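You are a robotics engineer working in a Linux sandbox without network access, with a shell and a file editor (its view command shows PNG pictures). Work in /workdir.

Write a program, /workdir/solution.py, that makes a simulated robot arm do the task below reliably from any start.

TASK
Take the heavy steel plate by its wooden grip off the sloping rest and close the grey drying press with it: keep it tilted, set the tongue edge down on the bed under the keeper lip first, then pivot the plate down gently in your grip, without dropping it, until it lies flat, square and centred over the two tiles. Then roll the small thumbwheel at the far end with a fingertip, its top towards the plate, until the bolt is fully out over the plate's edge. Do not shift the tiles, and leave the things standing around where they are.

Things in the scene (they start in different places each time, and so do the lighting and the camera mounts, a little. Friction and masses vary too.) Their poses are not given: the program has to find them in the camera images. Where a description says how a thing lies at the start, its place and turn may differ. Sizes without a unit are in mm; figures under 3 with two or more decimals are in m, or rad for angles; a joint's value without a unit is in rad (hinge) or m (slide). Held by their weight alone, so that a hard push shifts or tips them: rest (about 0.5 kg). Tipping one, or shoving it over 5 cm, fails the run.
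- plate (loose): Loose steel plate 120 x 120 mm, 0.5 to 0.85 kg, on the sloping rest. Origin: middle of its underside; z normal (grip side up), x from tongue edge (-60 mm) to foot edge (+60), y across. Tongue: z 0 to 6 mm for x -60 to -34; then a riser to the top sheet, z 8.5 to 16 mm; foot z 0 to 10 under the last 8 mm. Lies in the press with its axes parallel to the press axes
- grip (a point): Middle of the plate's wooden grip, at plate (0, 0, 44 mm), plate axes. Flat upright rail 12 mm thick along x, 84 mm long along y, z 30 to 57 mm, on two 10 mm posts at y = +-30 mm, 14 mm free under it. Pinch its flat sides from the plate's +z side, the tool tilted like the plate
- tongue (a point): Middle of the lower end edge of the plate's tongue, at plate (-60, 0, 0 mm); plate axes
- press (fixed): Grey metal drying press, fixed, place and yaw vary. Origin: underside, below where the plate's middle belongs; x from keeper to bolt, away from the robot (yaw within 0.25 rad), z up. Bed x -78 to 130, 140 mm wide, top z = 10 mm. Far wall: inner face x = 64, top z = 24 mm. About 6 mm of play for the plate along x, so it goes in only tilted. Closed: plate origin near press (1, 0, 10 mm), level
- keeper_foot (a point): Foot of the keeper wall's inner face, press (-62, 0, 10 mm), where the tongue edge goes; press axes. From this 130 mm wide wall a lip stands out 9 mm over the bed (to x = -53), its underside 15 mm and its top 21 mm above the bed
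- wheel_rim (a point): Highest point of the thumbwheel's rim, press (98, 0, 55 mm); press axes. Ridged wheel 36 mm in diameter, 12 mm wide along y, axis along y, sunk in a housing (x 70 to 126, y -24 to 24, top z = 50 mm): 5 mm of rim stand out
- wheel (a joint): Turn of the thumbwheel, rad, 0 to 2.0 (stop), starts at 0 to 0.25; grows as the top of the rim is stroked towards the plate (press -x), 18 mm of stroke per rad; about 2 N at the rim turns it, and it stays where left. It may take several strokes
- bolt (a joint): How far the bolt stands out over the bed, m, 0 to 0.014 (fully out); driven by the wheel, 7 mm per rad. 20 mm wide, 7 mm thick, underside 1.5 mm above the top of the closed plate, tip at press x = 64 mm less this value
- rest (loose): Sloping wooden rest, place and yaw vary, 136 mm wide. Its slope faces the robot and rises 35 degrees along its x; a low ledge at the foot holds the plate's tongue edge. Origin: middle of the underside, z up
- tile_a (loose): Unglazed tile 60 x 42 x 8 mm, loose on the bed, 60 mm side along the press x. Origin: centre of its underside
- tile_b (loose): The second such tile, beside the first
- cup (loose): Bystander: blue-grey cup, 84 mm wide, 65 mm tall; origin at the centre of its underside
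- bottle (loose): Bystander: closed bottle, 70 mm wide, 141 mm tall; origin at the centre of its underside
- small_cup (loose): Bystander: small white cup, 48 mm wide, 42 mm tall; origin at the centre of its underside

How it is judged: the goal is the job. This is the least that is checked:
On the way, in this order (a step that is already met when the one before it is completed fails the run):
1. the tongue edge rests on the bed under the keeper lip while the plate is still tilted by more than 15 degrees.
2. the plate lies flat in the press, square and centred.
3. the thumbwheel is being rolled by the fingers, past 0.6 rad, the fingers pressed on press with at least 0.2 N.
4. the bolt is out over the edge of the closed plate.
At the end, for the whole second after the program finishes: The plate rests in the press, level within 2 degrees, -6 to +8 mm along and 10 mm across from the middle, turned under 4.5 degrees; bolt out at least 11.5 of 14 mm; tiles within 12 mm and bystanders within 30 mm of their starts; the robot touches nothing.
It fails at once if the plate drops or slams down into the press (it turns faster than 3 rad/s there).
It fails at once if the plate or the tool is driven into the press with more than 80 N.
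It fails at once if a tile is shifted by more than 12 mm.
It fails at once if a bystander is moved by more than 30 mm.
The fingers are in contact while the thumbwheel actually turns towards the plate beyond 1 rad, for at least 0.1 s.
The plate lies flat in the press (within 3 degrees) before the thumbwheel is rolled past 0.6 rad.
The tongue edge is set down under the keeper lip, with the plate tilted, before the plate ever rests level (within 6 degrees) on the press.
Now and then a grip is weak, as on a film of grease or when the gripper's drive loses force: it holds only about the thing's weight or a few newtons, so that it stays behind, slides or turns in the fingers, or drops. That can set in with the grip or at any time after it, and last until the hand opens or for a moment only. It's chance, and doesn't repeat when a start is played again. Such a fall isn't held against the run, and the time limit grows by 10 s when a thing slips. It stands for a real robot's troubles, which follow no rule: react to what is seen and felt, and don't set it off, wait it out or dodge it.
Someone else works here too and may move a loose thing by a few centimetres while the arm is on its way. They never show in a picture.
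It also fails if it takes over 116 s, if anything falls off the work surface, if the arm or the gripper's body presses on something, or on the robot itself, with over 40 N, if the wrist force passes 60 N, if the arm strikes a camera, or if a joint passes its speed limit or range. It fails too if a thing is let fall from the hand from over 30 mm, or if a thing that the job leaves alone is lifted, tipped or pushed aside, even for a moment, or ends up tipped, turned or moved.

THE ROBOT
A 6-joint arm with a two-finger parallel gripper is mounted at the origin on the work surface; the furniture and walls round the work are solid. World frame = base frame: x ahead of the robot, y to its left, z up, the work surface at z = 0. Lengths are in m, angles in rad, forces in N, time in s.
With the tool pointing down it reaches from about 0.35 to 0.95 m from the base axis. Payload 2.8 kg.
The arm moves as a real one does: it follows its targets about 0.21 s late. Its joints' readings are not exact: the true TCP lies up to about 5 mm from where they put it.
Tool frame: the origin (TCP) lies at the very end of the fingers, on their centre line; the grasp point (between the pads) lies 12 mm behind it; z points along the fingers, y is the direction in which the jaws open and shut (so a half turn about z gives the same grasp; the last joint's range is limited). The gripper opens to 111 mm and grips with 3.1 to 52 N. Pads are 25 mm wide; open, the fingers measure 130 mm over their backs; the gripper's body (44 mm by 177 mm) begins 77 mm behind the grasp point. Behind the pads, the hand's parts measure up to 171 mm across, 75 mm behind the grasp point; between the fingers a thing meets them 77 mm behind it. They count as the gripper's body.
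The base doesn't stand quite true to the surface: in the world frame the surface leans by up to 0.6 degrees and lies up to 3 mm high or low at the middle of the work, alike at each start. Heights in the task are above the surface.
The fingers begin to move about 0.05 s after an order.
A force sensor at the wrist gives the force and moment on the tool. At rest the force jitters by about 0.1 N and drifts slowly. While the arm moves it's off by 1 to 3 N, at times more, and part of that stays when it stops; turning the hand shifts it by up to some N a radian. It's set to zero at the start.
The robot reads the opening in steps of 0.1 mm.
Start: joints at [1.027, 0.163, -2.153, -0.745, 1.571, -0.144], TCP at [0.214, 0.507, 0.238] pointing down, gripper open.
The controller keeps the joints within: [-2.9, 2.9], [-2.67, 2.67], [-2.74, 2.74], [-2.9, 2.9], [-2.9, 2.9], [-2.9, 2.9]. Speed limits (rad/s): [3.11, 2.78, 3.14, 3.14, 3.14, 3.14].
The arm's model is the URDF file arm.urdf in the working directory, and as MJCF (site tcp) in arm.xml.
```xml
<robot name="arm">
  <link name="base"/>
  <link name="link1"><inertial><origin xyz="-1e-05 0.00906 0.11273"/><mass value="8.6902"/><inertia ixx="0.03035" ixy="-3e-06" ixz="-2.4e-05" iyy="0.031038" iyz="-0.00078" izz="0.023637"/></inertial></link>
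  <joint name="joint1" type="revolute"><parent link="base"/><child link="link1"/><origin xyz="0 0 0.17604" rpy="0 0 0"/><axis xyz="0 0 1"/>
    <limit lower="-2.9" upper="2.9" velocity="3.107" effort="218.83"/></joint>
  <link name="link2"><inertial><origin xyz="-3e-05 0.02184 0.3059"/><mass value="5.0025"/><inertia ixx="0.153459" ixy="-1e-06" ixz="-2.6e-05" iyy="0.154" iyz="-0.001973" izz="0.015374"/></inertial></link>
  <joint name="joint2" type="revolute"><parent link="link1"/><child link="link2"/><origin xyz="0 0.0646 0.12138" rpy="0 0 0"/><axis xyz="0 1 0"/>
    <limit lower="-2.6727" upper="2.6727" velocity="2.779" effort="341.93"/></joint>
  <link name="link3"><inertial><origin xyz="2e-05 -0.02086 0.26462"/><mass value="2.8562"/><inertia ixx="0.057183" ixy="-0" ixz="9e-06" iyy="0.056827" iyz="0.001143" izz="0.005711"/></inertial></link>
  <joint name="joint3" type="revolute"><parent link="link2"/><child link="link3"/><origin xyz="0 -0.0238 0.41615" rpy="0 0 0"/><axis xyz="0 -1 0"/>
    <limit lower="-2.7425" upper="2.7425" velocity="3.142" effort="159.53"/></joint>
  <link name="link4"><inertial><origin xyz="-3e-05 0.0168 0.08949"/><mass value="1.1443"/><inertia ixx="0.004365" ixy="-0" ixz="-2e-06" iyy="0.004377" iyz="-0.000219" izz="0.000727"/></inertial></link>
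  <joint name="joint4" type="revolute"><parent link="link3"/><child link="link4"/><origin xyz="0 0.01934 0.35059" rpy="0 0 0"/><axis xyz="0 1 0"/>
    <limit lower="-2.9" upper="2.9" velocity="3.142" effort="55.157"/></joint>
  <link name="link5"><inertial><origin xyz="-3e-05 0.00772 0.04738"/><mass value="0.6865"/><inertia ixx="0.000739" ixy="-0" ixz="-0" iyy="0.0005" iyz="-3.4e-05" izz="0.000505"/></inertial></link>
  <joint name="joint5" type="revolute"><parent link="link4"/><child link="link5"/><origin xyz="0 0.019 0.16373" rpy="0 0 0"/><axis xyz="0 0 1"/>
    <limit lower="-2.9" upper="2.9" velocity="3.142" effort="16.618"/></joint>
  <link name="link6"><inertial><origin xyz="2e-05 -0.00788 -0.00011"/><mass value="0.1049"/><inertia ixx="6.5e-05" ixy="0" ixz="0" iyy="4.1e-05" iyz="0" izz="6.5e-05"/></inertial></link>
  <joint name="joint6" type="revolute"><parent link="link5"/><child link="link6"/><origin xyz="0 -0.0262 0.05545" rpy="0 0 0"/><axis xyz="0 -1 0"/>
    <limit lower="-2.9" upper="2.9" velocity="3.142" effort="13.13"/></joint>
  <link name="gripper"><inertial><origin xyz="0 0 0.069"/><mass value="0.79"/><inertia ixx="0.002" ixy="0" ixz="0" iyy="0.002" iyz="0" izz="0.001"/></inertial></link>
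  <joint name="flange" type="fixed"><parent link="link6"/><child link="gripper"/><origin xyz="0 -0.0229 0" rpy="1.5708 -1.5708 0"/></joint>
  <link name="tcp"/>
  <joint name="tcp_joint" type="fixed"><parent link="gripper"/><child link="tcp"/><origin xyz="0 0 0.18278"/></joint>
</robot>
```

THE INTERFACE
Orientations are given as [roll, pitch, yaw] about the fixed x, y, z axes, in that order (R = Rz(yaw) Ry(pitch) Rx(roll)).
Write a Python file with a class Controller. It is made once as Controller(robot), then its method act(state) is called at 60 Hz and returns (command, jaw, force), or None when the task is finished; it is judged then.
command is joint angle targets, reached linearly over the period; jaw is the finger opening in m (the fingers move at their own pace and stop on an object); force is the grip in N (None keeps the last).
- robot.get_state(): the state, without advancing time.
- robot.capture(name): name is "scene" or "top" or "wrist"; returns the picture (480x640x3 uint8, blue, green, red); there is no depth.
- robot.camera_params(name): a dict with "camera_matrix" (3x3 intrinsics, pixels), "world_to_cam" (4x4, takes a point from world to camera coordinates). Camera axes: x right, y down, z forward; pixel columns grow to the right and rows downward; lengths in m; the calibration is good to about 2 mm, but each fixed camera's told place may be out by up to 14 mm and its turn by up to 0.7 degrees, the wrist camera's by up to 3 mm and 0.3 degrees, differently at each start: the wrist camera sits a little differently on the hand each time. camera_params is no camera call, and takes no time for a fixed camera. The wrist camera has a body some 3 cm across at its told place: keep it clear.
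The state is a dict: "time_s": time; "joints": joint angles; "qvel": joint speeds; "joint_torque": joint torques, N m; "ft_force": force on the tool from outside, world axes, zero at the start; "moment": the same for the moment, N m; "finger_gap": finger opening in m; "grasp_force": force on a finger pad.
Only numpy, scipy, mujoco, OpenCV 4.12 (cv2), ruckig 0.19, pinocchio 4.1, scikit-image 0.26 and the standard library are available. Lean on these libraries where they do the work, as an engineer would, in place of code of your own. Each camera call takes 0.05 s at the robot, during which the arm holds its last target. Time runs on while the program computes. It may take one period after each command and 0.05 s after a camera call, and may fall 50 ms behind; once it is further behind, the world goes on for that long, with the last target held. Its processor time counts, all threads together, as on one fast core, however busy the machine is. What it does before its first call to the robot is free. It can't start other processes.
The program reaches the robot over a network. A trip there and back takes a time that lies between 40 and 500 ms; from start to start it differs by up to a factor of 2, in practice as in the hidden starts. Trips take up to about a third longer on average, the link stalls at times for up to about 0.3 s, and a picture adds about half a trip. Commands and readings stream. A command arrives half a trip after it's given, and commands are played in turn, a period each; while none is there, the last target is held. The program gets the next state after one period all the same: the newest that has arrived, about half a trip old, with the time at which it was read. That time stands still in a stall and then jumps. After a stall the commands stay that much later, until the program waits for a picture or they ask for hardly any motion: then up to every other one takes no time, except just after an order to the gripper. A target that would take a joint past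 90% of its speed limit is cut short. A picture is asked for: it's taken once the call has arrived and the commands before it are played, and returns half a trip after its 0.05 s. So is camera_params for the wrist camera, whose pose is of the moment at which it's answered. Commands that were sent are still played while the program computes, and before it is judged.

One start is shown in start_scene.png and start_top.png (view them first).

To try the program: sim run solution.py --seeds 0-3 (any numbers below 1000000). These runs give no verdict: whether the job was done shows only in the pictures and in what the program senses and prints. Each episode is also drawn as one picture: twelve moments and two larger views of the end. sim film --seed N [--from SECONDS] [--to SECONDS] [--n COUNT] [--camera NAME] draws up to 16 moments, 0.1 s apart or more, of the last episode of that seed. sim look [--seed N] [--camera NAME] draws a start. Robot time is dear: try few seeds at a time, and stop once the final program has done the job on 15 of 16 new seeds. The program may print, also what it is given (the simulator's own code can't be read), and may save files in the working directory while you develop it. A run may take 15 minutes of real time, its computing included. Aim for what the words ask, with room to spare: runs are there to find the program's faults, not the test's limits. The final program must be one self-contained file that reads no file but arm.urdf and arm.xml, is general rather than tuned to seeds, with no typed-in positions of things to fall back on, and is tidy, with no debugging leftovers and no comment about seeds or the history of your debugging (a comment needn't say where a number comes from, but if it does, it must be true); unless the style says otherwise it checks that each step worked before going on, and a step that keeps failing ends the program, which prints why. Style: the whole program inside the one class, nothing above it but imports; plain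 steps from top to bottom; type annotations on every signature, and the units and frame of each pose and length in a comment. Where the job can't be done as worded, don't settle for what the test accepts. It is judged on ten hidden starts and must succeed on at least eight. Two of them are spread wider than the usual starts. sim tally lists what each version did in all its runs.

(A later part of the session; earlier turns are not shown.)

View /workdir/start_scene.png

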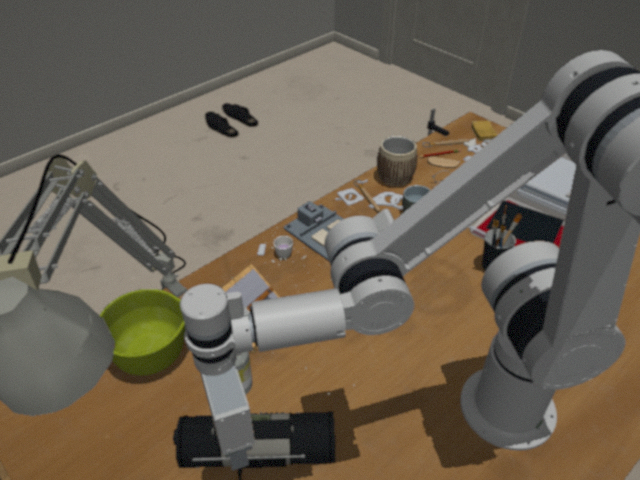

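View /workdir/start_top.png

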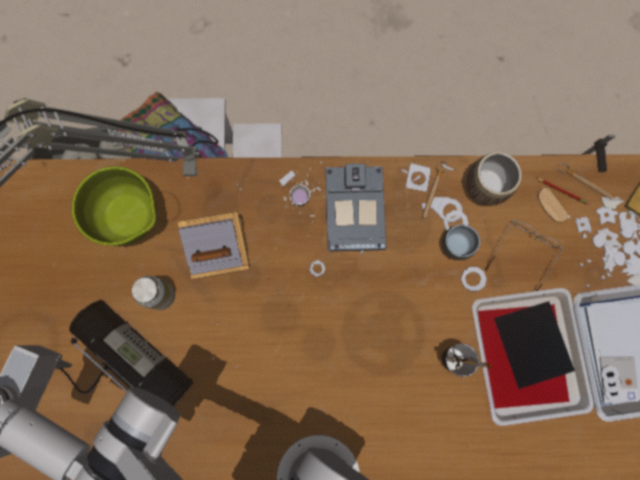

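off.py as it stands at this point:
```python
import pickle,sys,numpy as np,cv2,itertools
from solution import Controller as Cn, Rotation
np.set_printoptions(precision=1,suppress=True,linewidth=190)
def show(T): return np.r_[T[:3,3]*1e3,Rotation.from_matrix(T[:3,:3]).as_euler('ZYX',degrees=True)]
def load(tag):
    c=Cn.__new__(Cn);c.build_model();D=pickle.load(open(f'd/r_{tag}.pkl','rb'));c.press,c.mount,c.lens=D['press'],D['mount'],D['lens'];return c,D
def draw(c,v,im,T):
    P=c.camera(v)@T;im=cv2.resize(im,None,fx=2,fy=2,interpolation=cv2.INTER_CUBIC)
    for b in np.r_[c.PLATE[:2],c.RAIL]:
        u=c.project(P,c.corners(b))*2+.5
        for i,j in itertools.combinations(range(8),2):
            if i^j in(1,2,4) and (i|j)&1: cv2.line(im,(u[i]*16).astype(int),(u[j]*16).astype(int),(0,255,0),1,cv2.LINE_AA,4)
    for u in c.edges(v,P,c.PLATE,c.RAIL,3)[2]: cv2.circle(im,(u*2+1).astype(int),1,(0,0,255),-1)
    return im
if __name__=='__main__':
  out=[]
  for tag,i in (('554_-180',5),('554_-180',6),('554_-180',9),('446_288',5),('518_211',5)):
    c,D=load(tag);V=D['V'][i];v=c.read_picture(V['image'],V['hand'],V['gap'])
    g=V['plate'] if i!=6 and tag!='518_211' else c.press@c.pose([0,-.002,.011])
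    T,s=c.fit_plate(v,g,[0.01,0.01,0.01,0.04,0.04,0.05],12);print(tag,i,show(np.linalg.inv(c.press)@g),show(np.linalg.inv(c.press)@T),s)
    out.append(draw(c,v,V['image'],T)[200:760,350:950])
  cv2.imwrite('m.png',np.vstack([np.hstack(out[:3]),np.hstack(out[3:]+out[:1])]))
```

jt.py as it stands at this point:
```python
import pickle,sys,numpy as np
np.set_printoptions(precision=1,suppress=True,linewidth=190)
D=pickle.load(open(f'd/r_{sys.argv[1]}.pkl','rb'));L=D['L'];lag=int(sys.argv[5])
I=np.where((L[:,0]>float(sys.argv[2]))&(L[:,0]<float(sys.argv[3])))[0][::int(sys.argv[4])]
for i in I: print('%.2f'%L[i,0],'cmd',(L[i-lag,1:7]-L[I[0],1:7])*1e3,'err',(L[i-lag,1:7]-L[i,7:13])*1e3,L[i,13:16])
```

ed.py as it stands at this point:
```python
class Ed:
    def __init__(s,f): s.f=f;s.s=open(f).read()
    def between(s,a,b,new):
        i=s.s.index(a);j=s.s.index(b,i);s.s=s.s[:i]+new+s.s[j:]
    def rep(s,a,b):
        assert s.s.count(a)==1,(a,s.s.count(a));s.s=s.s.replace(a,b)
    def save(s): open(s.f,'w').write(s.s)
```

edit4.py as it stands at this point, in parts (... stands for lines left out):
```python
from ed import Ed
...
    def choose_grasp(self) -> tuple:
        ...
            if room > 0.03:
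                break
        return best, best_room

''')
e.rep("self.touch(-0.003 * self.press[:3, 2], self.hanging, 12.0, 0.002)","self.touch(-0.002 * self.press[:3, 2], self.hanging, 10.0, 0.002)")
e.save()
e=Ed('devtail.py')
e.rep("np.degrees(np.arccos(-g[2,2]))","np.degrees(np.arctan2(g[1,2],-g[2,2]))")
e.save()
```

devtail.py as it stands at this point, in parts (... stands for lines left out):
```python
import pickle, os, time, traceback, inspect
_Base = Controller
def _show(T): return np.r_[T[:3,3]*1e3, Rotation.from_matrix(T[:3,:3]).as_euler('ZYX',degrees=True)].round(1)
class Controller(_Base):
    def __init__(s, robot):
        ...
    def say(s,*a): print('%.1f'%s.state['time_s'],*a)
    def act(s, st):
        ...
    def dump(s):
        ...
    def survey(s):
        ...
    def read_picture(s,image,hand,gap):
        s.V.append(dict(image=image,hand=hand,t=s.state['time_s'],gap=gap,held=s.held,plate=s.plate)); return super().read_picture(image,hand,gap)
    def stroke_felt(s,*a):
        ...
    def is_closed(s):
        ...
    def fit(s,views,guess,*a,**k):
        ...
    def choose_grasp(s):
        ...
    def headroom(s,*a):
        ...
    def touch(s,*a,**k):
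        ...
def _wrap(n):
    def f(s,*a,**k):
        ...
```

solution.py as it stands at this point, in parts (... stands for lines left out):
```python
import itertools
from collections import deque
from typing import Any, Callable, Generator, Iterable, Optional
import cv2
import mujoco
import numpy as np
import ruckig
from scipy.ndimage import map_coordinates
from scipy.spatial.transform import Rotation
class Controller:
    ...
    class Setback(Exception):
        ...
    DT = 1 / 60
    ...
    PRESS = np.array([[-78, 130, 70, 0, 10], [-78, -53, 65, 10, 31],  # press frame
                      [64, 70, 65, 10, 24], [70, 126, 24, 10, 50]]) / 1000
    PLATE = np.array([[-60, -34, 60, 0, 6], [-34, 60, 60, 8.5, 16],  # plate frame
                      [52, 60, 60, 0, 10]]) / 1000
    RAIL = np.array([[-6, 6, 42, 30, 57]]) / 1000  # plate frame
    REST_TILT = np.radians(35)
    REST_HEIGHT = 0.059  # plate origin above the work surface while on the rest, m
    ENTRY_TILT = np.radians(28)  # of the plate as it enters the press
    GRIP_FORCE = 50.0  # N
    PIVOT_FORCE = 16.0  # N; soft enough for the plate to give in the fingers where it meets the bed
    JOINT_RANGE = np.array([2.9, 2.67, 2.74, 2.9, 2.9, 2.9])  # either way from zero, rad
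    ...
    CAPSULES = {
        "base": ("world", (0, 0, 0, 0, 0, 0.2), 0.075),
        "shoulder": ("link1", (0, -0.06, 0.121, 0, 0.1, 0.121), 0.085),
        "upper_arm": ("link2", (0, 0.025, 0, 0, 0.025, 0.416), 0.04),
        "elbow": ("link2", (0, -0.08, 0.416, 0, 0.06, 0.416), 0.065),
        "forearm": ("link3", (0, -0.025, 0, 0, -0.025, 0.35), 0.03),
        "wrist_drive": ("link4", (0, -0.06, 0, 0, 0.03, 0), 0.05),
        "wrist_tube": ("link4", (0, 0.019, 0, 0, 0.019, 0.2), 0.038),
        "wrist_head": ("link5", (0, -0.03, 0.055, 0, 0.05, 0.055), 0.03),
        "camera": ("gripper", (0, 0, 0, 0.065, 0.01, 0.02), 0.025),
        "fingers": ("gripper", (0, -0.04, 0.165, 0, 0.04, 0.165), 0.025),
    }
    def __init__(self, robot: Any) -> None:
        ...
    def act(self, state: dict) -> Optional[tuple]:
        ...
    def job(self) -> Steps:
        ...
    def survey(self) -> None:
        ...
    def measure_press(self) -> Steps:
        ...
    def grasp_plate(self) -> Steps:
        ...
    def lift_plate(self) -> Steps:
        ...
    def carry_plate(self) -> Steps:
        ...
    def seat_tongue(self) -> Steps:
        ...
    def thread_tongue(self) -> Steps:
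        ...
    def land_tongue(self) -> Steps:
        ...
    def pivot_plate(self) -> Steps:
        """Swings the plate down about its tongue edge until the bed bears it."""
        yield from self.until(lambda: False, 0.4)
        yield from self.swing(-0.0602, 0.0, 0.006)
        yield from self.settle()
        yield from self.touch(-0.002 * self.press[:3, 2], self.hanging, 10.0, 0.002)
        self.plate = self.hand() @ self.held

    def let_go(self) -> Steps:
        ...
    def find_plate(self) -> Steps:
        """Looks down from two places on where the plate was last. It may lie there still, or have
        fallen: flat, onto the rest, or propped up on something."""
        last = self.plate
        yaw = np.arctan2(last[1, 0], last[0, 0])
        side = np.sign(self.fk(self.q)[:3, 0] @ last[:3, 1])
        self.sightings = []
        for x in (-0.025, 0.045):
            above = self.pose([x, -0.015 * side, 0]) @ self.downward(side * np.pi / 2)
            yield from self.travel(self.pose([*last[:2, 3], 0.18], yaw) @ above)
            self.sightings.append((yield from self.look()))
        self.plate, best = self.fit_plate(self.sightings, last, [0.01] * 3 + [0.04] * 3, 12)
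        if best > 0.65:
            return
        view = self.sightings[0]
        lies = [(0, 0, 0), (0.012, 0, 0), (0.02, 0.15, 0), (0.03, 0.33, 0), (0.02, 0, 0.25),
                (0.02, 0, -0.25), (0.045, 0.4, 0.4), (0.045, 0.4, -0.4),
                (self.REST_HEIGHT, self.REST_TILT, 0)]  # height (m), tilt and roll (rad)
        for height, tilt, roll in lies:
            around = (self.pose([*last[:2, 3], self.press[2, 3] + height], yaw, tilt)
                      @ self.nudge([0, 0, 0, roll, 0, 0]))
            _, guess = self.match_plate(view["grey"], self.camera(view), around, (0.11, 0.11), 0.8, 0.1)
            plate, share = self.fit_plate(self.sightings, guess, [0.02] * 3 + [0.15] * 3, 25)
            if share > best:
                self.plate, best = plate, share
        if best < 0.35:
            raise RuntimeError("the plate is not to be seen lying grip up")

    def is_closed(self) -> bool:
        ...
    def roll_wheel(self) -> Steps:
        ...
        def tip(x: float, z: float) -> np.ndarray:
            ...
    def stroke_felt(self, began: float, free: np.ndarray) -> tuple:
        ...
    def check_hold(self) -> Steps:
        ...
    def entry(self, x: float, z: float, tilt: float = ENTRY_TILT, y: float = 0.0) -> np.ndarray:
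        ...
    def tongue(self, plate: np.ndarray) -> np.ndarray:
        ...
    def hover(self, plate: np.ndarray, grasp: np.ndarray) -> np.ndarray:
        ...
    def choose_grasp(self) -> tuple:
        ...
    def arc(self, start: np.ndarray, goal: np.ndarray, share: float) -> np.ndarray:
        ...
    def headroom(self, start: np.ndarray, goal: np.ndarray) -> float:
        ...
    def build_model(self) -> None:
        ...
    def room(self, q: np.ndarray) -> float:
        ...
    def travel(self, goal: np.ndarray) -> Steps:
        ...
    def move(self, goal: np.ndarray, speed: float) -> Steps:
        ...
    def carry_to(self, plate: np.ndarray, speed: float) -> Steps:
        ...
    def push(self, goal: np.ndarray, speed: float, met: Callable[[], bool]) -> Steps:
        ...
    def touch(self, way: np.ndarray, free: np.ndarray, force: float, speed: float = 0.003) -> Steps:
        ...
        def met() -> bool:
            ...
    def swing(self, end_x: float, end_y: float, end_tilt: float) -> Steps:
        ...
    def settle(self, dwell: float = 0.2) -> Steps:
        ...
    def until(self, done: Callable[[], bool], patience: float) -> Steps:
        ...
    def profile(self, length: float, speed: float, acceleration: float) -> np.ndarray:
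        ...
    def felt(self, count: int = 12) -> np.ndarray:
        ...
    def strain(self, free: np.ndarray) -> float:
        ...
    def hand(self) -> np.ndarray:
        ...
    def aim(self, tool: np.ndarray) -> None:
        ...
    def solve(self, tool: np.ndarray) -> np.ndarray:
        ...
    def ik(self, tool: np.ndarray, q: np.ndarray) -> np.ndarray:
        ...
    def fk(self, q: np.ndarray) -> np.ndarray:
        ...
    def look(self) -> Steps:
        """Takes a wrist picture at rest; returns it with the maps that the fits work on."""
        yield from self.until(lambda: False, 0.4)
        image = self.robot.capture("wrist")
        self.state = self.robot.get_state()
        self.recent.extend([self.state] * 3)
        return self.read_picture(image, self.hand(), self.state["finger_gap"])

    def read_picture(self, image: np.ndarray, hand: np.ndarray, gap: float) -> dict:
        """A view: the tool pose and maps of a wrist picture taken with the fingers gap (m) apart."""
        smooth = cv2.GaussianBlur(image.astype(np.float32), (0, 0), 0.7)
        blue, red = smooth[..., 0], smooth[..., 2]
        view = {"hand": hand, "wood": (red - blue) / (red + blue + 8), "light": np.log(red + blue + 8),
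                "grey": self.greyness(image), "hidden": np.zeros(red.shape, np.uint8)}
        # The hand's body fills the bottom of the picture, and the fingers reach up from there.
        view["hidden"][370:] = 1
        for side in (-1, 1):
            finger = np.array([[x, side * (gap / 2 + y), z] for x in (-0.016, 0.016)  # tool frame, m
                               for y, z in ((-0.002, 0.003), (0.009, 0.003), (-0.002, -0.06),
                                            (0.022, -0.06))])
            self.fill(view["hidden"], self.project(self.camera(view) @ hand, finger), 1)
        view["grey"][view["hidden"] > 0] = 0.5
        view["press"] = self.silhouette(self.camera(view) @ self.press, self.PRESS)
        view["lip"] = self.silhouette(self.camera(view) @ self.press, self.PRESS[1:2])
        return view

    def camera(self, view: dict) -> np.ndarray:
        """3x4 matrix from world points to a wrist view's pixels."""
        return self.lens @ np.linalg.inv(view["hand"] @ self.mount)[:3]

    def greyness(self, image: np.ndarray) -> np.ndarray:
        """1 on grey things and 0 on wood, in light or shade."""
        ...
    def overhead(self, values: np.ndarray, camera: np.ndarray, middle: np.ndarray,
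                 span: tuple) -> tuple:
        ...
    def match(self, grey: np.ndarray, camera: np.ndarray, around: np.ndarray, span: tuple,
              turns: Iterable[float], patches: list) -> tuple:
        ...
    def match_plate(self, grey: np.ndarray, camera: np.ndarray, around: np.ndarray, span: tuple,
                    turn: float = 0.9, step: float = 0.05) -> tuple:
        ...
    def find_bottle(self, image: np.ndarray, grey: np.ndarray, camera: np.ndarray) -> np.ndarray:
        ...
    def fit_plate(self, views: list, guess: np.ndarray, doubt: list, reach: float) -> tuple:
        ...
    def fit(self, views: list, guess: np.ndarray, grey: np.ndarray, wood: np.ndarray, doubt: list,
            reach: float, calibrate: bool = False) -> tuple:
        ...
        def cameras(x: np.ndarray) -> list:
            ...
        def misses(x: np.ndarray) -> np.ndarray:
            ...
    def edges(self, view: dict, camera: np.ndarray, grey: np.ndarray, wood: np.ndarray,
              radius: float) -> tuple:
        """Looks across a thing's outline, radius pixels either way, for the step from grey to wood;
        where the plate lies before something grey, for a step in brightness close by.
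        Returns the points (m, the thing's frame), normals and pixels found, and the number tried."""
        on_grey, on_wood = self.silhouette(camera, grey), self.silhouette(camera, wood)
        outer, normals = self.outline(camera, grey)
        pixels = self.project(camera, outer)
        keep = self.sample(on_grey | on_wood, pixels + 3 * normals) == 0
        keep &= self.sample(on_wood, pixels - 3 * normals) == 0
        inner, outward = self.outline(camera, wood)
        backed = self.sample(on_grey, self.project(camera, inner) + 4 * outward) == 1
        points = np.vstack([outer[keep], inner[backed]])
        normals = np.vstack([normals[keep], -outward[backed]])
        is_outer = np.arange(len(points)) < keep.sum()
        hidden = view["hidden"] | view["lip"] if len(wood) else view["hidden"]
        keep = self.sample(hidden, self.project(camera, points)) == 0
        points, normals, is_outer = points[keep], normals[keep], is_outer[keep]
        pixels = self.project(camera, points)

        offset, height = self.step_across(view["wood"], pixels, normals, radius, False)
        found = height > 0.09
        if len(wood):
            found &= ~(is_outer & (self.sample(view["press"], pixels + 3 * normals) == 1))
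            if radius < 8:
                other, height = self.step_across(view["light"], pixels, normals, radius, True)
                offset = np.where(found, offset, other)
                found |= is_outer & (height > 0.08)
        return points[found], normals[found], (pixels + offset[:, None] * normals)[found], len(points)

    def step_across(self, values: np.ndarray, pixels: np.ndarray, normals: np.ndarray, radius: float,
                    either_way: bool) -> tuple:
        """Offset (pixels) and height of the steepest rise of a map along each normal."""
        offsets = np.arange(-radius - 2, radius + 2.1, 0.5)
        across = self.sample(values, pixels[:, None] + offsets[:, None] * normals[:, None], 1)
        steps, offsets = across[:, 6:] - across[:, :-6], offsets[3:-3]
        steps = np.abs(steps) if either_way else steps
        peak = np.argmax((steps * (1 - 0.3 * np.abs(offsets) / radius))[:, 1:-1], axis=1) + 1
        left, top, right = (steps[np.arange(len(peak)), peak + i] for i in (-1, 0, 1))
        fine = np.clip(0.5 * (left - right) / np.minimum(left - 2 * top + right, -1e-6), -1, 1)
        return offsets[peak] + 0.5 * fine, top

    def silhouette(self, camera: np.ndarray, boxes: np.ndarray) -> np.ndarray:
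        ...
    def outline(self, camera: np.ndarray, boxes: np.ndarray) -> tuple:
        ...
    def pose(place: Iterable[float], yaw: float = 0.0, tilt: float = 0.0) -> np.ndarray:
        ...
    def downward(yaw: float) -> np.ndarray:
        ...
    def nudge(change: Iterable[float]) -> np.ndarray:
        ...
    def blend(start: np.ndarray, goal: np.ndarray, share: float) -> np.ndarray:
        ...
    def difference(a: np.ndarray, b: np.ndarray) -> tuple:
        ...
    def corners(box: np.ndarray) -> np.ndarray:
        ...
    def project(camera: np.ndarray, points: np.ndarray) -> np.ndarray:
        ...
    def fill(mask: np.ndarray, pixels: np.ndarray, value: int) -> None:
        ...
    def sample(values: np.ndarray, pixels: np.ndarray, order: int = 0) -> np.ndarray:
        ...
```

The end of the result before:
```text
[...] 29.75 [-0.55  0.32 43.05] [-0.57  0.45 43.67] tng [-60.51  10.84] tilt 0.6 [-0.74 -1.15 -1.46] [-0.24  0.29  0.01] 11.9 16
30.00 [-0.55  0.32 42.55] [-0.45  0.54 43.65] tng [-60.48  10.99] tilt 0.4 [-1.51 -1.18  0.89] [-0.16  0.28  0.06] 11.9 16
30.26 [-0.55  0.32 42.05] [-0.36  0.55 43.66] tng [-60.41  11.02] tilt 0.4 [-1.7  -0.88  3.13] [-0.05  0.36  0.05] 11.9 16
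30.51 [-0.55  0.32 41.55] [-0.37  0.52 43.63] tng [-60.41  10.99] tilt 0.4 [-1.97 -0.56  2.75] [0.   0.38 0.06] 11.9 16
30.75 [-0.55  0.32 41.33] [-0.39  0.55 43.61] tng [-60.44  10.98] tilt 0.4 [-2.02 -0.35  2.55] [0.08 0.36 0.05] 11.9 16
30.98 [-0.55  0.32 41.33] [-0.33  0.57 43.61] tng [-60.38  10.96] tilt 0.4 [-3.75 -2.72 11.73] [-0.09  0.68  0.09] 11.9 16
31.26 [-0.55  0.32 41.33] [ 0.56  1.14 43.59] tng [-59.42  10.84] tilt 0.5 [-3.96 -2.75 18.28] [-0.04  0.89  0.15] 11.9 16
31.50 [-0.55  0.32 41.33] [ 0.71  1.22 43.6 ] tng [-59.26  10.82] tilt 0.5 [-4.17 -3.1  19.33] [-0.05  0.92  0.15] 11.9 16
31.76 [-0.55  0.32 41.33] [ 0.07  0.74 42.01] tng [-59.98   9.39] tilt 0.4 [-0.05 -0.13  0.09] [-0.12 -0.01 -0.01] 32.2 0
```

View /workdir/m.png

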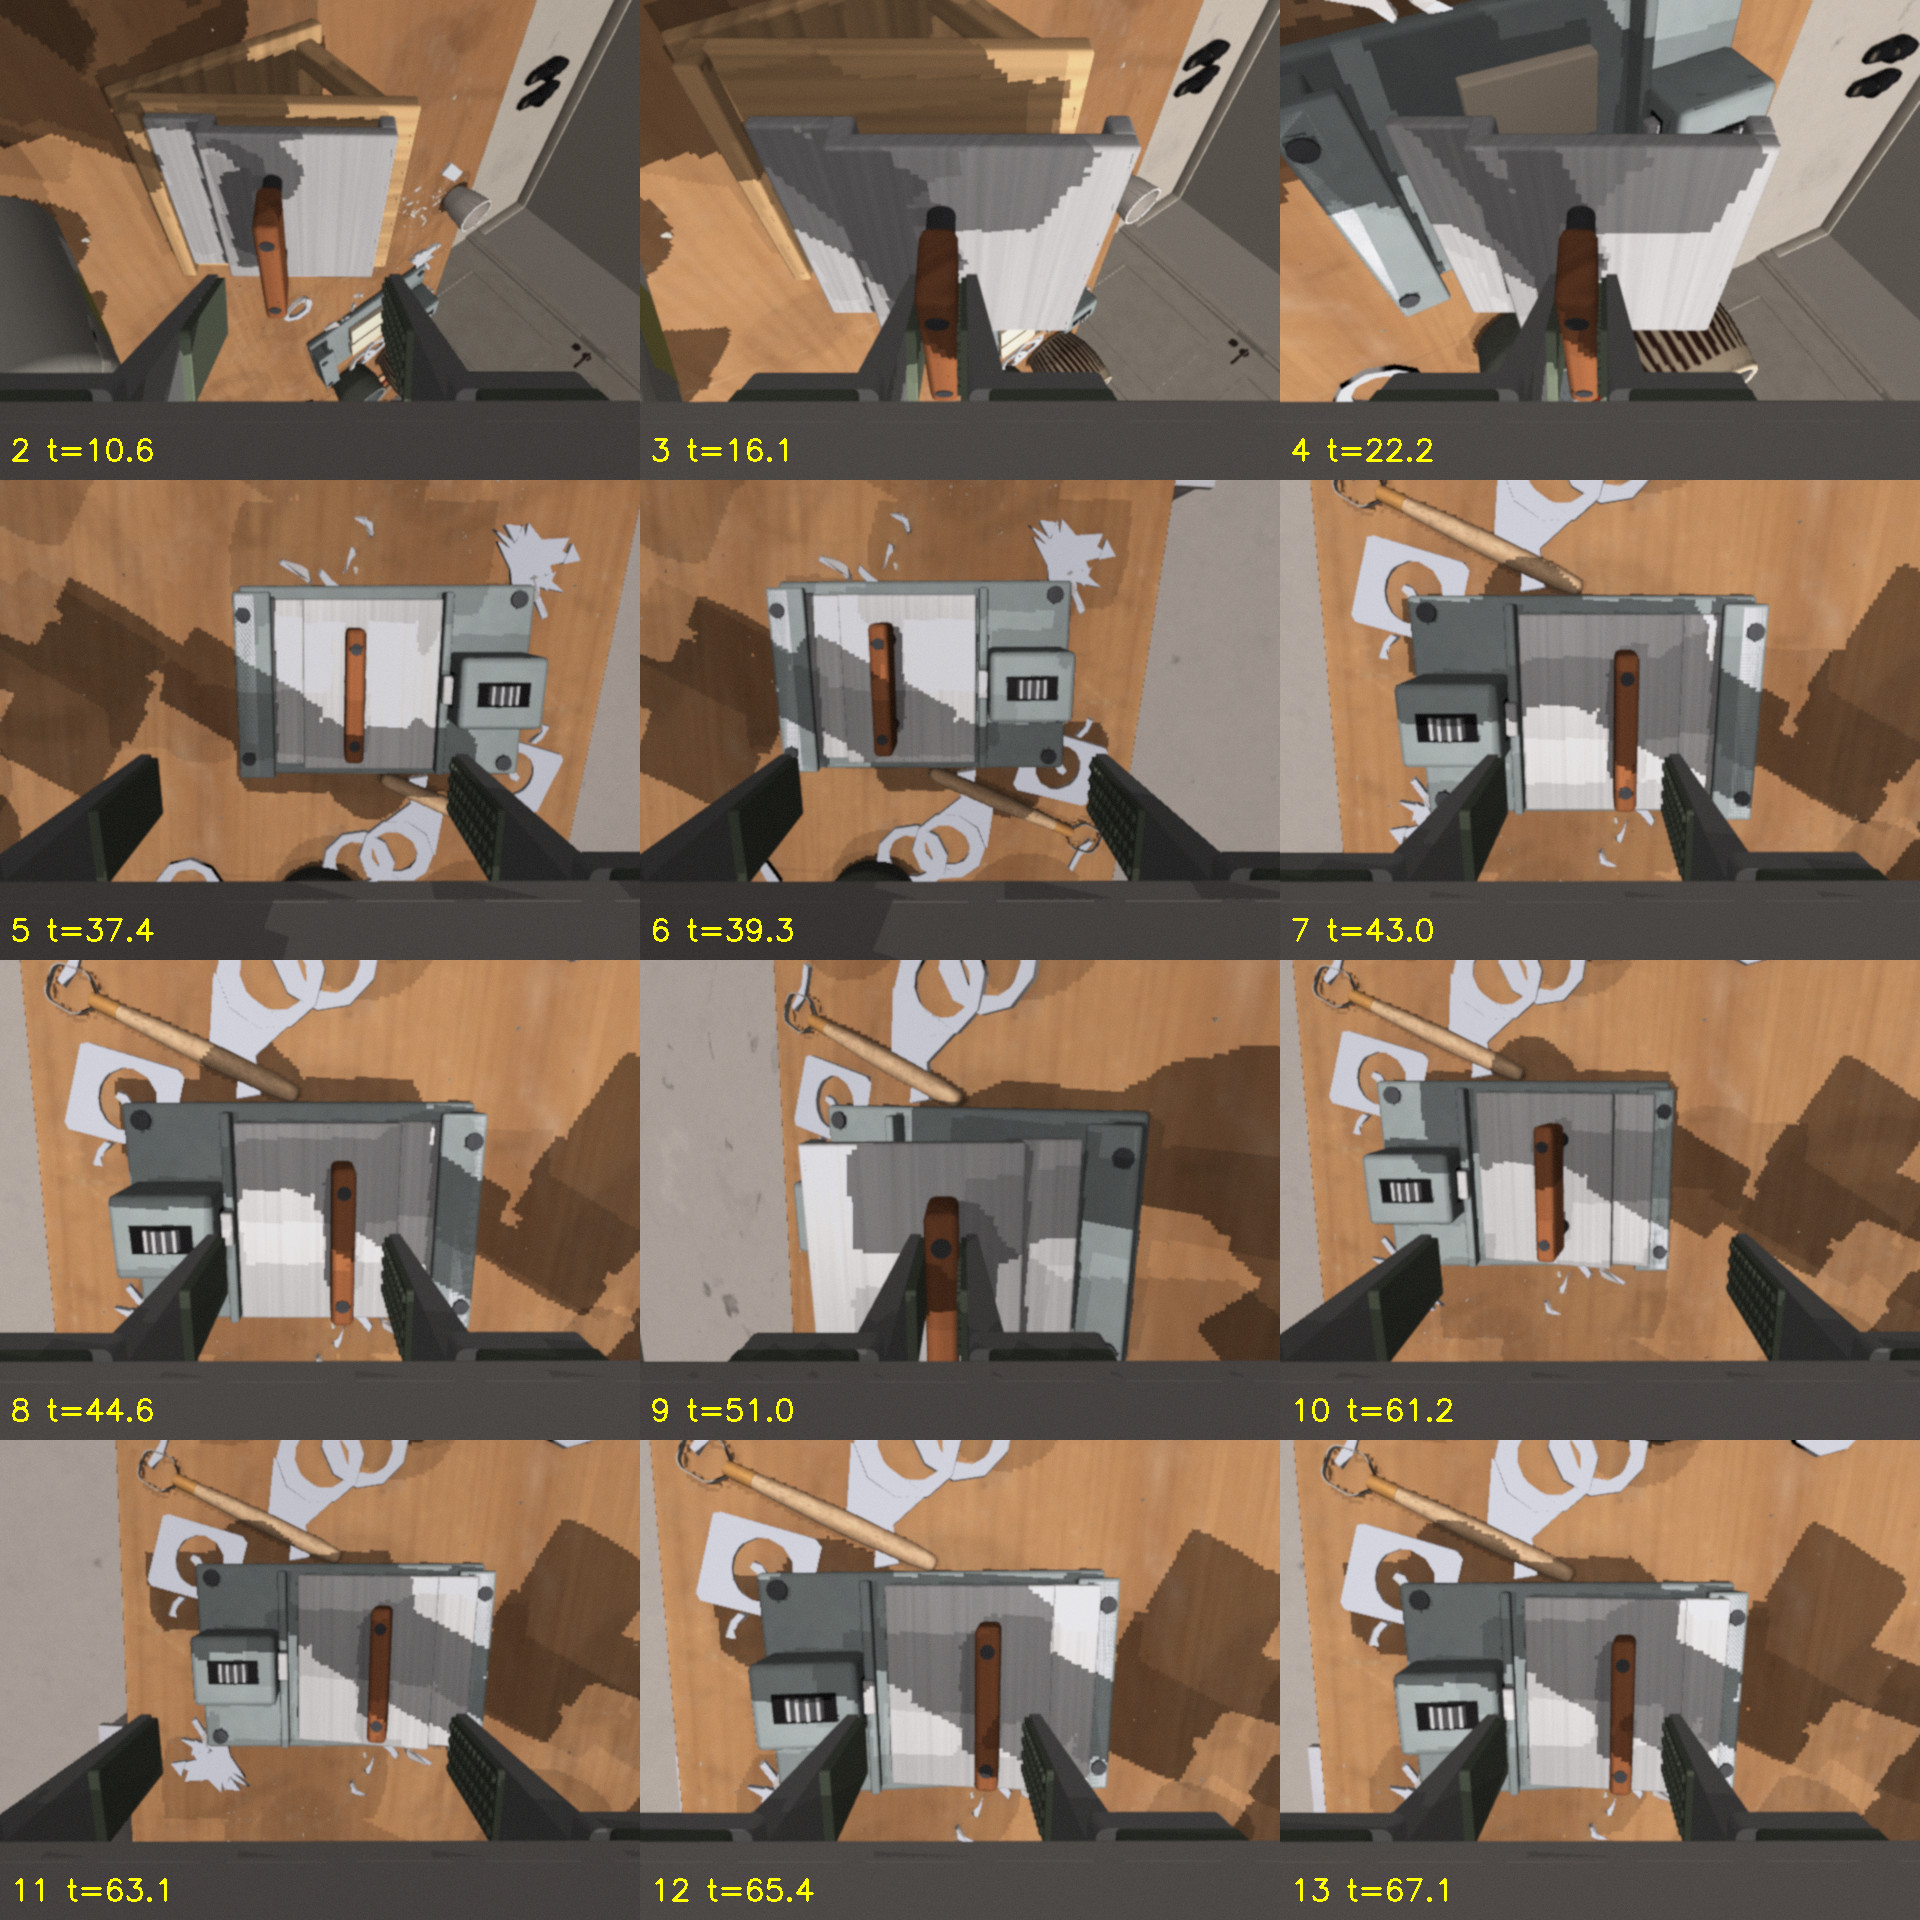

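```bash
cd /workdir; cat > off2.py <<'E'
from off import *
out=[]
for tag,ii in (('558_-200',(5,6)),('558_-200',(7,8)),('558_-200',(10,11)),('558_-200',(17,18)),('466_292',(5,6)),('570_148',(5,6)),('494_240',(5,6))):
    c,D=load(tag);vs=[]
    for i in ii:
        V=D['V'][i];v=c.read_picture(V['image'],V['hand'],V['gap'])
        T,_,s=c.fit([v],c.press,c.PRESS,c.PRESS[:0],[.003,.003,.001,.002,.002,.005],8)
        L=D['L'];k=np.searchsorted(L[:,0],V['t']-.01);e=np.linalg.inv(c.press)[:3,:3]@(V['hand']-c.fk(L[k-1,1:7]))[:3,3]*1e3
        print(tag,i,show(np.linalg.inv(c.press)@T),round(s,2),'read-cmd',e)
        vs.append(c.read_picture(V['image'],c.press@np.linalg.inv(T)@V['hand'],V['gap']))
    T,s=c.fit_plate(vs,c.press@c.pose([0,0,.011]),[.01]*3+[.04]*3,12);A=np.linalg.inv(c.press)@T;print('   ',show(A),round(s,2),(A@[0,0,.057,1])[:3]*1e3)
    if len(out)<6: out+=[draw(c,v,D['V'][i]['image'],T)[150:700,300:950] for v,i in zip(vs,ii)]
cv2.imwrite('m.png',np.vstack([np.hstack(out[::2]),np.hstack(out[1::2])]))
E
python off2.py
```

View /workdir/m.png

```text
558_-200 5 [ 1.2 -0.5  1.5  0.1 -0.  -0. ] 0.71 read-cmd [-0.1  0.4 -0.5]
558_-200 6 [ 0.4  2.2  0.3  0.2 -0.   0. ] 0.88 read-cmd [-0.1 -0.1  0.2]
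    [ 2.3  0.3 12.8  0.  -0.7  2.3] 0.75 [ 1.6 -2.  69.8]
558_-200 7 [-0.9 -5.4  0.2 -0.  -0.  -0. ] 0.85 read-cmd [ 0.2 -0.1  0.2]
558_-200 8 [ 0.1 -6.3  0.9  0.1 -0.  -0. ] 0.83 read-cmd [ 0.3 -0.   0.3]
    [ 2.4  1.1 11.5 -0.   0.  -1.1] 0.73 [ 2.4  2.2 68.5]
558_-200 10 [-0.  -6.9  1.5  0.1 -0.   0. ] 0.81 read-cmd [ 0.1 -0.  -0. ]
558_-200 11 [ 0.6 -5.4  0.3  0.1 -0.  -0. ] 0.83 read-cmd [-0.1 -0.1  0.2]
    [ 1.6 -1.4 22.1  0.   2.5  0.5] 0.77 [ 4.1 -1.9 79.1]
558_-200 17 [ 0.3 -6.1  1.4  0.1 -0.  -0. ] 0.66 read-cmd [ 0.1 -0.  -0.1]
558_-200 18 [ 0.6 -5.7  0.3  0.1 -0.  -0. ] 0.71 read-cmd [-0.1 -0.   0.2]
    [-0.1  1.2 14.4  0.1 -1.1 -0.1] 0.5 [-1.3  1.3 71.4]
466_292 5 [-0.1  0.4  1.7  0.1 -0.   0. ] 0.9 read-cmd [-0.  -0.1 -0.2]
466_292 6 [ 0.6 -0.5  0.3  0.1 -0.   0. ] 0.96 read-cmd [-0.1  0.1  0.1]
    [ 1.5  2.8 11.3  0.2 -1.6  2.2] 0.76 [-0.1  0.6 68.3]
570_148 5 [ 0.9  1.   1.1  0.2 -0.  -0. ] 0.94 read-cmd [ 0.  -0.3 -0.4]
570_148 6 [ 0.9 -0.6 -0.7  0.1  0.  -0. ] 0.96 read-cmd [-0.1  0.1  0.2]
    [-0.2  2.5 13.7 -0.1 -0.9 -0.1] 0.76 [-1.1  2.6 70.7]
494_240 5 [-1.1  0.1  0.7  0.1 -0.  -0. ] 0.97 read-cmd [0.1 0.1 0. ]
494_240 6 [-1.  -1.  -0.4  0.  -0.  -0. ] 0.97 read-cmd [-0.1  0.1  0.2]
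    [ 1.9  0.2 10.  -0.2 -0.8 -0.9] 0.81 [ 1.1  1.1 67. ]
```

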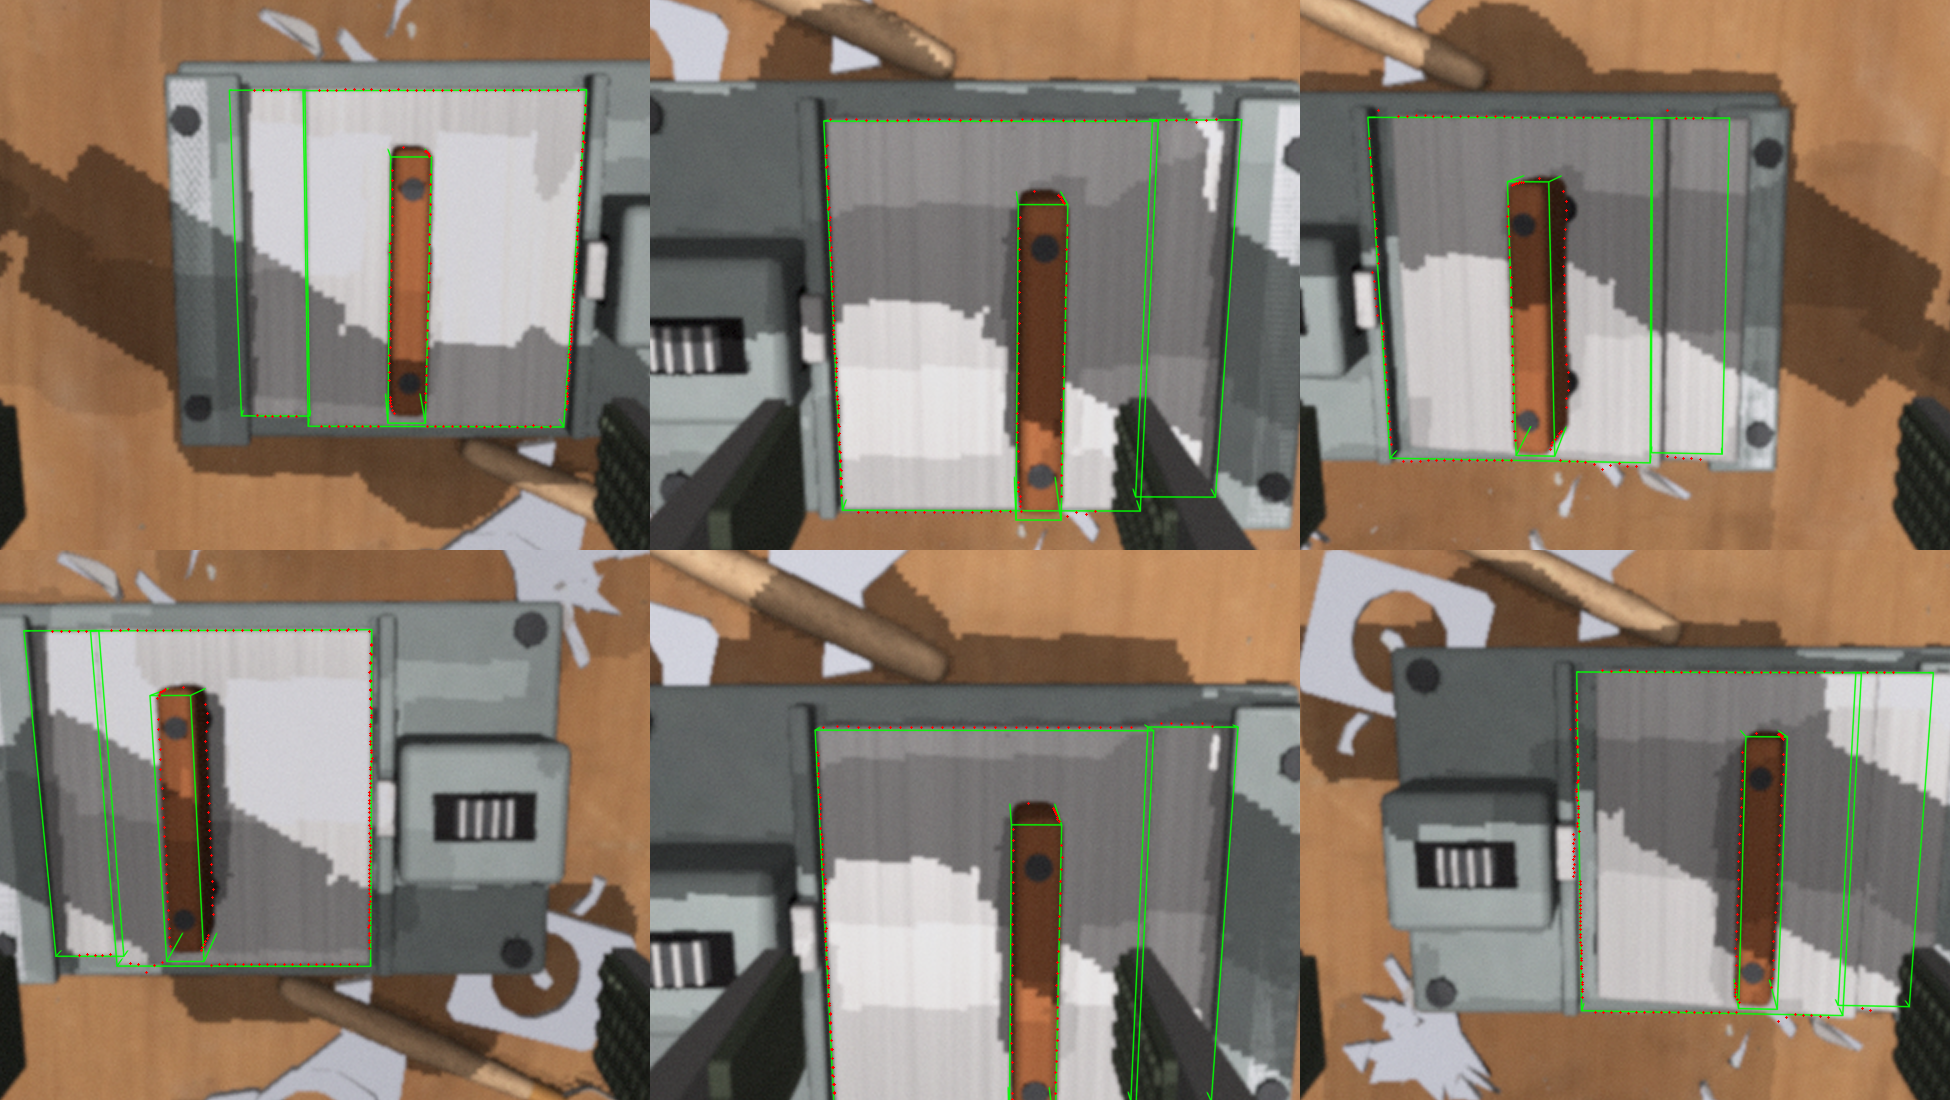

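```bash
cd /workdir; cat > off3.py <<'E'
from off import *
nom=np.array([[0.0003,-0.9719,-0.2354,0.0648],[1,0.0005,-0.0006,0.0092],[0.0007,-0.2354,0.9719,-0.1628],[0,0,0,1]]);nom[:3,:3]=Rotation.from_matrix(nom[:3,:3]).as_matrix()
for tag,ii in (('558_-200',(0,1,5,6,7,8,10,11,12,13,14,17,18,19)),('466_292',(0,1,5,6)),('570_148',(0,1,5,6)),('554_-180',(0,1,5,6,9))):
    c,D=load(tag);print(tag,show(np.linalg.inv(nom)@c.mount));c.mount=nom;L=D['L']
    for i in ii:
        V=D['V'][i];v=c.read_picture(V['image'],V['hand'],V['gap'])
        T,_,s=c.fit([v],c.press,c.PRESS,c.PRESS[:0],[.01,.01,.001,.001,.001,.005],20)
        k=np.searchsorted(L[:,0],V['t']-.01);H=np.linalg.inv(c.press)@V['hand']
        d=np.diff(L[:k,1:7],axis=0);dirs=[int(np.sign(d[np.abs(d[:,j])>1e-4,j][-1])) for j in range(6)]
        print(i,'%.1f'%V['t'],show(np.linalg.inv(c.press)@T),round(s,2),'side %+d'%np.sign(H[1,0]),H[:3,3]*1e3,dirs,'read-cmd',(V['hand']-c.fk(L[k-1,1:7]))[:3,3]*1e3)
E
python off3.py; python jt.py 558_-200 3.0 4.6 4 0
```

```text
558_-200 [-1.4 -4.3 -1.2  0.  -0.1  0.2]
3.01 cmd [0. 0. 0. 0. 0. 0.] err [-547.9   95.7   45.6  -50.3   -0.  -706.9] [ 0.7  0.6 -0.9]
3.06 cmd [-0.9  0.1  0.1 -0.1  0.  -1.2] err [-493.9   86.8   41.2  -45.8   -0.  -636.4] [-0.3 -0.1 -0.7]
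3.12 cmd [-0.9  0.1  0.1 -0.1  0.  -1.2] err [-429.9   76.2   35.9  -40.5    0.  -553.2] [-0.6 -0.2 -0.8]
3.21 cmd [-0.9  0.1  0.1 -0.1  0.  -1.2] err [-331.    59.8   27.7  -32.3    0.  -425.3] [-0.2  0.1 -0.2]
3.27 cmd [-0.9  0.1  0.1 -0.1  0.  -1.2] err [-263.1   48.5   22.1  -26.8    0.  -338.4] [ 0.7 -0.2 -1.2]
3.34 cmd [-0.9  0.1  0.1 -0.1  0.  -1.2] err [-201.3   38.2   17.2  -21.7   -0.  -259.6] [ 1.1  0.6 -0.7]
3.41 cmd [-0.9  0.1  0.1 -0.1  0.  -1.2] err [-147.4   29.1   12.8  -17.3    0.  -191. ] [-0.1 -0.9 -2.1]
3.48 cmd [-0.9  0.1  0.1 -0.1  0.  -1.2] err [-102.2   21.6    9.2  -13.6    0.  -133.6] [ 0.7 -2.5 -0.4]
4.35 cmd [-0.9  0.1  0.1 -0.1  0.   0.6] err [-0.5  0.3  0.1 -0.2  0.   1.7] [ 0.4 -0.1  0.2]
4.42 cmd [-0.8  0.2  0.1 -0.   0.  12.9] err [-0.2  0.2  0.1 -0.1  0.  13.9] [ 0.2 -0.1  0.3]
4.49 cmd [-0.7  0.2  0.3  0.1  0.  43.8] err [-0.1  0.2  0.2  0.   0.  44.9] [0.2 0.  0.1]
4.56 cmd [-0.6  0.3  0.6  0.2  0.1 94.5] err [ 0.2  0.3  0.5  0.2  0.  95.7] [ 0.6 -0.1  0.1]
Traceback (most recent call last):
  File "/workdir/off3.py", line 9, in <module>
    d=np.diff(L[:k,1:7],axis=0);dirs=[int(np.sign(d[np.abs(d[:,j])>1e-4,j][-1])) for j in range(6)]
                                                  ~~~~~~~~~~~~~~~~~~~~~~~~^^^^
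IndexError: index -1 is out of bounds for axis 0 with size 0
```

```bash
cd /workdir; sed -i 's/d\[np.abs(d\[:,j\])>1e-4,j\]\[-1\]/np.r_[0,d[np.abs(d[:,j])>1e-4,j]][-1]/' off3.py; python off3.py
```

```text
558_-200 [-1.4 -4.3 -1.2  0.  -0.1  0.2]
0 4.3 [ 1.7 -5.5  0.2  0.1 -0.   0. ] 0.89 side +1 [ 19.7  -8.3 179.1] [-1, 1, 1, -1, 0, -1] read-cmd [0.1 0.5 0.1]
1 7.6 [-1.8  5.6 -0.3 -0.2 -0.  -0. ] 0.85 side -1 [ 26.7  -6.5 180.8] [1, 1, 1, 1, 0, 1] read-cmd [ 0.1 -1.   0.4]
5 37.4 [ 2.9 -6.   1.5  0.1 -0.  -0. ] 0.73 side +1 [-23.9 -15.7 178.5] [-1, -1, 1, 1, 1, -1] read-cmd [-0.2  0.4 -0.5]
6 39.3 [ 2.2 -3.3  0.2  0.2 -0.   0. ] 0.89 side +1 [ 46.2 -16.2 179.2] [1, 1, 1, 1, 1, 1] read-cmd [-0.1 -0.1  0.2]
7 43.0 [-2.6 -0.1  0.3  0.  -0.  -0. ] 0.85 side -1 [ 20.4   0.8 125.3] [1, 1, -1, -1, 1, 1] read-cmd [ 0.2 -0.   0.2]
8 44.6 [-1.6 -1.1  1.   0.1 -0.  -0. ] 0.85 side -1 [ 19.8 -16.1 119. ] [-1, 1, 1, 1, 1, -1] read-cmd [0.3 0.  0.3]
10 61.2 [-1.8 -1.5  1.5  0.1 -0.   0. ] 0.81 side -1 [-22.5  -2.2 179. ] [-1, -1, -1, 1, -1, -1] read-cmd [ 0.1 -0.  -0. ]
11 63.1 [-1.1 -0.1  0.4  0.1 -0.  -0. ] 0.83 side -1 [ 47.3  -2.  179.1] [1, 1, 1, 1, -1, 1] read-cmd [-0.1 -0.1  0.2]
12 65.4 [-2.5 -0.5  0.6  0.1 -0.  -0. ] 0.83 side -1 [ 27.8  -5.3 122.4] [1, 1, -1, -1, -1, 1] read-cmd [0.4 0.1 1. ]
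13 67.1 [-2.1 -0.5  0.9  0.1 -0.  -0. ] 0.8 side -1 [ 28.4 -15.3 133.9] [-1, -1, 1, 1, 1, -1] read-cmd [-0.1  0.1 -0.5]
14 68.8 [-2.9 -0.1  0.8  0.1 -0.  -0. ] 0.79 side -1 [ 26.5 -17.1 111.9] [1, 1, -1, -1, -1, 1] read-cmd [ 0.  -0.9  0.7]
17 91.7 [-1.4 -0.7  1.4  0.1 -0.  -0. ] 0.68 side -1 [-25.4  14.9 178.9] [1, -1, -1, 1, -1, 1] read-cmd [ 0.1 -0.  -0.1]
18 93.7 [-1.2 -0.3  0.3  0.1 -0.  -0. ] 0.71 side -1 [ 44.4  14.9 179.1] [1, 1, 1, 1, -1, 1] read-cmd [-0.1 -0.   0.2]
19 95.8 [-3.3 -1.  -0.3  0.1 -0.  -0. ] 0.75 side -1 [ 16.1  12.1 120.1] [-1, 1, -1, -1, -1, -1] read-cmd [0.2 0.  0.1]
466_292 [-3.6  0.9  0.3 -0.  -0.1 -0. ]
0 4.0 [-4.5 -1.1 -0.4 -0.1  0.  -0. ] 0.97 side -1 [ 37.    9.2 178.4] [-1, 1, -1, -1, 0, 1] read-cmd [0.1 0.3 0.3]
1 7.2 [ 5.   1.3  1.1  0.2 -0.   0. ] 0.95 side +1 [ 21.2  -2.6 179.2] [-1, -1, -1, -1, 0, -1] read-cmd [ 0.7 -1.2 -0.2]
5 34.9 [ 4.3  1.6  1.7  0.1 -0.   0. ] 0.85 side +1 [-25.7 -15.2 177.7] [1, -1, 1, 1, -1, 1] read-cmd [-0.  -0.1 -0.2]
6 36.7 [ 5.   0.7  0.2  0.1 -0.   0. ] 0.96 side +1 [ 44.2 -15.  178.2] [-1, 1, 1, 1, -1, -1] read-cmd [-0.1  0.1  0.1]
570_148 [-0.3 -2.3 -0.5  0.  -0.   0.1]
0 3.6 [ 0.4 -3.  -0.4  0.1  0.   0. ] 0.95 side +1 [ 33.2   4.4 175.7] [-1, 1, 1, -1, 0, -1] read-cmd [-0.2  0.5  0.1]
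1 6.8 [-0.5  2.8  0.6 -0.  -0.  -0. ] 0.95 side -1 [ 26.   -2.4 179.4] [-1, -1, -1, -1, 0, 1] read-cmd [ 0.3 -0.   0.1]
5 35.0 [ 0.5  3.9  1.2  0.2 -0.  -0. ] 0.95 side -1 [-25.   16.1 175.2] [1, -1, 1, 1, -1, 1] read-cmd [-0.  -0.3 -0.4]
6 36.9 [ 0.5  2.3 -0.5  0.1 -0.  -0. ] 0.96 side -1 [ 44.9  16.5 175.6] [-1, 1, 1, 1, -1, -1] read-cmd [-0.1  0.1  0.2]
554_-180 [-1.4 -1.7 -0.4 -0.  -0.1  0.1]
0 4.2 [-1.8  2.3 -0.2 -0.1 -0.   0. ] 0.91 side -1 [ 34.5   4.1 177.6] [-1, 1, 1, -1, 0, 1] read-cmd [0.1 0.5 0.1]
1 7.5 [ 1.9 -2.2  0.3  0.1 -0.   0. ] 0.93 side +1 [ 23.2   2.2 179.8] [-1, -1, -1, -1, 0, -1] read-cmd [ 0.1 -0.2 -0. ]
5 37.5 [ 2.6 -3.3  1.3  0.  -0.  -0. ] 0.92 side +1 [ -1.   -3.8 167.5] [1, -1, -1, 1, -1, 1] read-cmd [ 0.1 -0.1  0. ]
6 40.8 [-2.2  1.1 -1.1 -0.2  0.  -0. ] 0.87 side -1 [ 16.4  -4.7 114.6] [1, 1, -1, -1, 1, 1] read-cmd [0.  0.4 0.1]
9 69.9 [-1.6  3.3  1.2  0.1 -0.  -0. ] 0.92 side -1 [  0.3  -4.1 167.5] [1, -1, -1, 1, -1, 1] read-cmd [ 0.1 -0.1 -0. ]
```

```bash
cd /workdir; cat > edit6.py <<'E'
from ed import Ed
e=Ed('solution.py')
e.rep('''        yield from self.until(lambda: False, 0.4)
        image = self''','''        yield from self.until(lambda: np.abs(self.state["joints"] - self.q).max() < 0.003, 1.6)
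        yield from self.until(lambda: False, 0.1)
        image = self''')
e.rep('"light": np.log(red + blue + 8),','"light": red + blue + 8,')
e.rep('''        steps = np.abs(steps) if either_way else steps
''','''        if relative:
            steps = np.abs(steps) / across.mean(axis=1, keepdims=True)
''')
e.rep("either_way: bool","relative: bool")
e.rep('''of the steepest rise of a map along each normal."""''','''of the steepest rise of a map along each normal; if relative,
        of the steepest rise or fall, as a share of the level there."""''')
e.rep('''                other, height = self.step_across(view["light"], pixels, normals, radius, True)
                offset = np.where(found, offset, other)
''','''                other, height = self.step_across(view["light"], pixels, normals, radius, True)
                # Against the bright plate, the colour step of the grip's shaded side lies too far in.
                shaded = ~is_outer & (height > 0.4) & (np.abs(other - offset) < 2)
                offset = np.where(found & ~shaded, offset, other)
''')
e.rep("self.sightings.append((yield from self.look()))","self.sightings.append(self.anchor((yield from self.look())))")
e.rep('''    def camera(self''','''    def anchor(self, view: dict) -> dict:
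        """Corrects a view's tool pose by the press, if that is in sight: the joints have some play."""
        seen, _, share = self.fit([view], self.press, self.PRESS, self.PRESS[:0],
                                  [0.003, 0.003, 0.001, 0.002, 0.002, 0.005], 12)
        if share < 0.6:
            return view
        return self.read_picture(view["image"], self.press @ np.linalg.inv(seen) @ view["hand"],
                                 view["gap"])

    def camera(self''')
e.rep('''        view = {"hand": hand, "wood": (red - blue) / (red + blue + 8), "light": red + blue + 8,
                "grey"''','''        view = {"image": image, "hand": hand, "gap": gap,
                "wood": (red - blue) / (red + blue + 8), "light": red + blue + 8,
                "grey"''')
e.save()
e=Ed('devtail.py')
e.rep("        s.V.append(dict(","        if not s.V or s.V[-1]['image'] is not image: s.V.append(dict(")
e.rep("plate=s.plate)); return super().read_picture","plate=s.plate))\n        return super().read_picture")
e.save()
E
python edit6.py; sed -i 's/self.fit_plate(v,/self.fit_plate([v],/' off.py; python off2.py | grep '^  '
```

```text
    [ 2.1  0.2 11.9 -0.1  0.3  1.6] 0.9 [ 2.4 -1.4 68.8]
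    [ 2.4  1.2 10.9  0.  -0.5 -0.9] 0.94 [ 1.9  2.1 67.9]
    [ 1.7 -1.4 22.7 -0.2  2.9  0.2] 0.83 [ 4.5 -1.6 79.7]
    [-0.1  1.  12.8  0.1 -0.2 -0.6] 0.6 [-0.3  1.6 69.8]
    [ 1.1  2.6 10.4  0.  -0.6  1.4] 0.87 [ 0.5  1.2 67.4]
    [-0.4  2.8 12.9  0.   0.3  0.7] 0.82 [-0.1  2.1 69.9]
    [ 1.8  0.2  9.4 -0.1 -0.3 -0.7] 0.91 [ 1.5  0.9 66.4]
```

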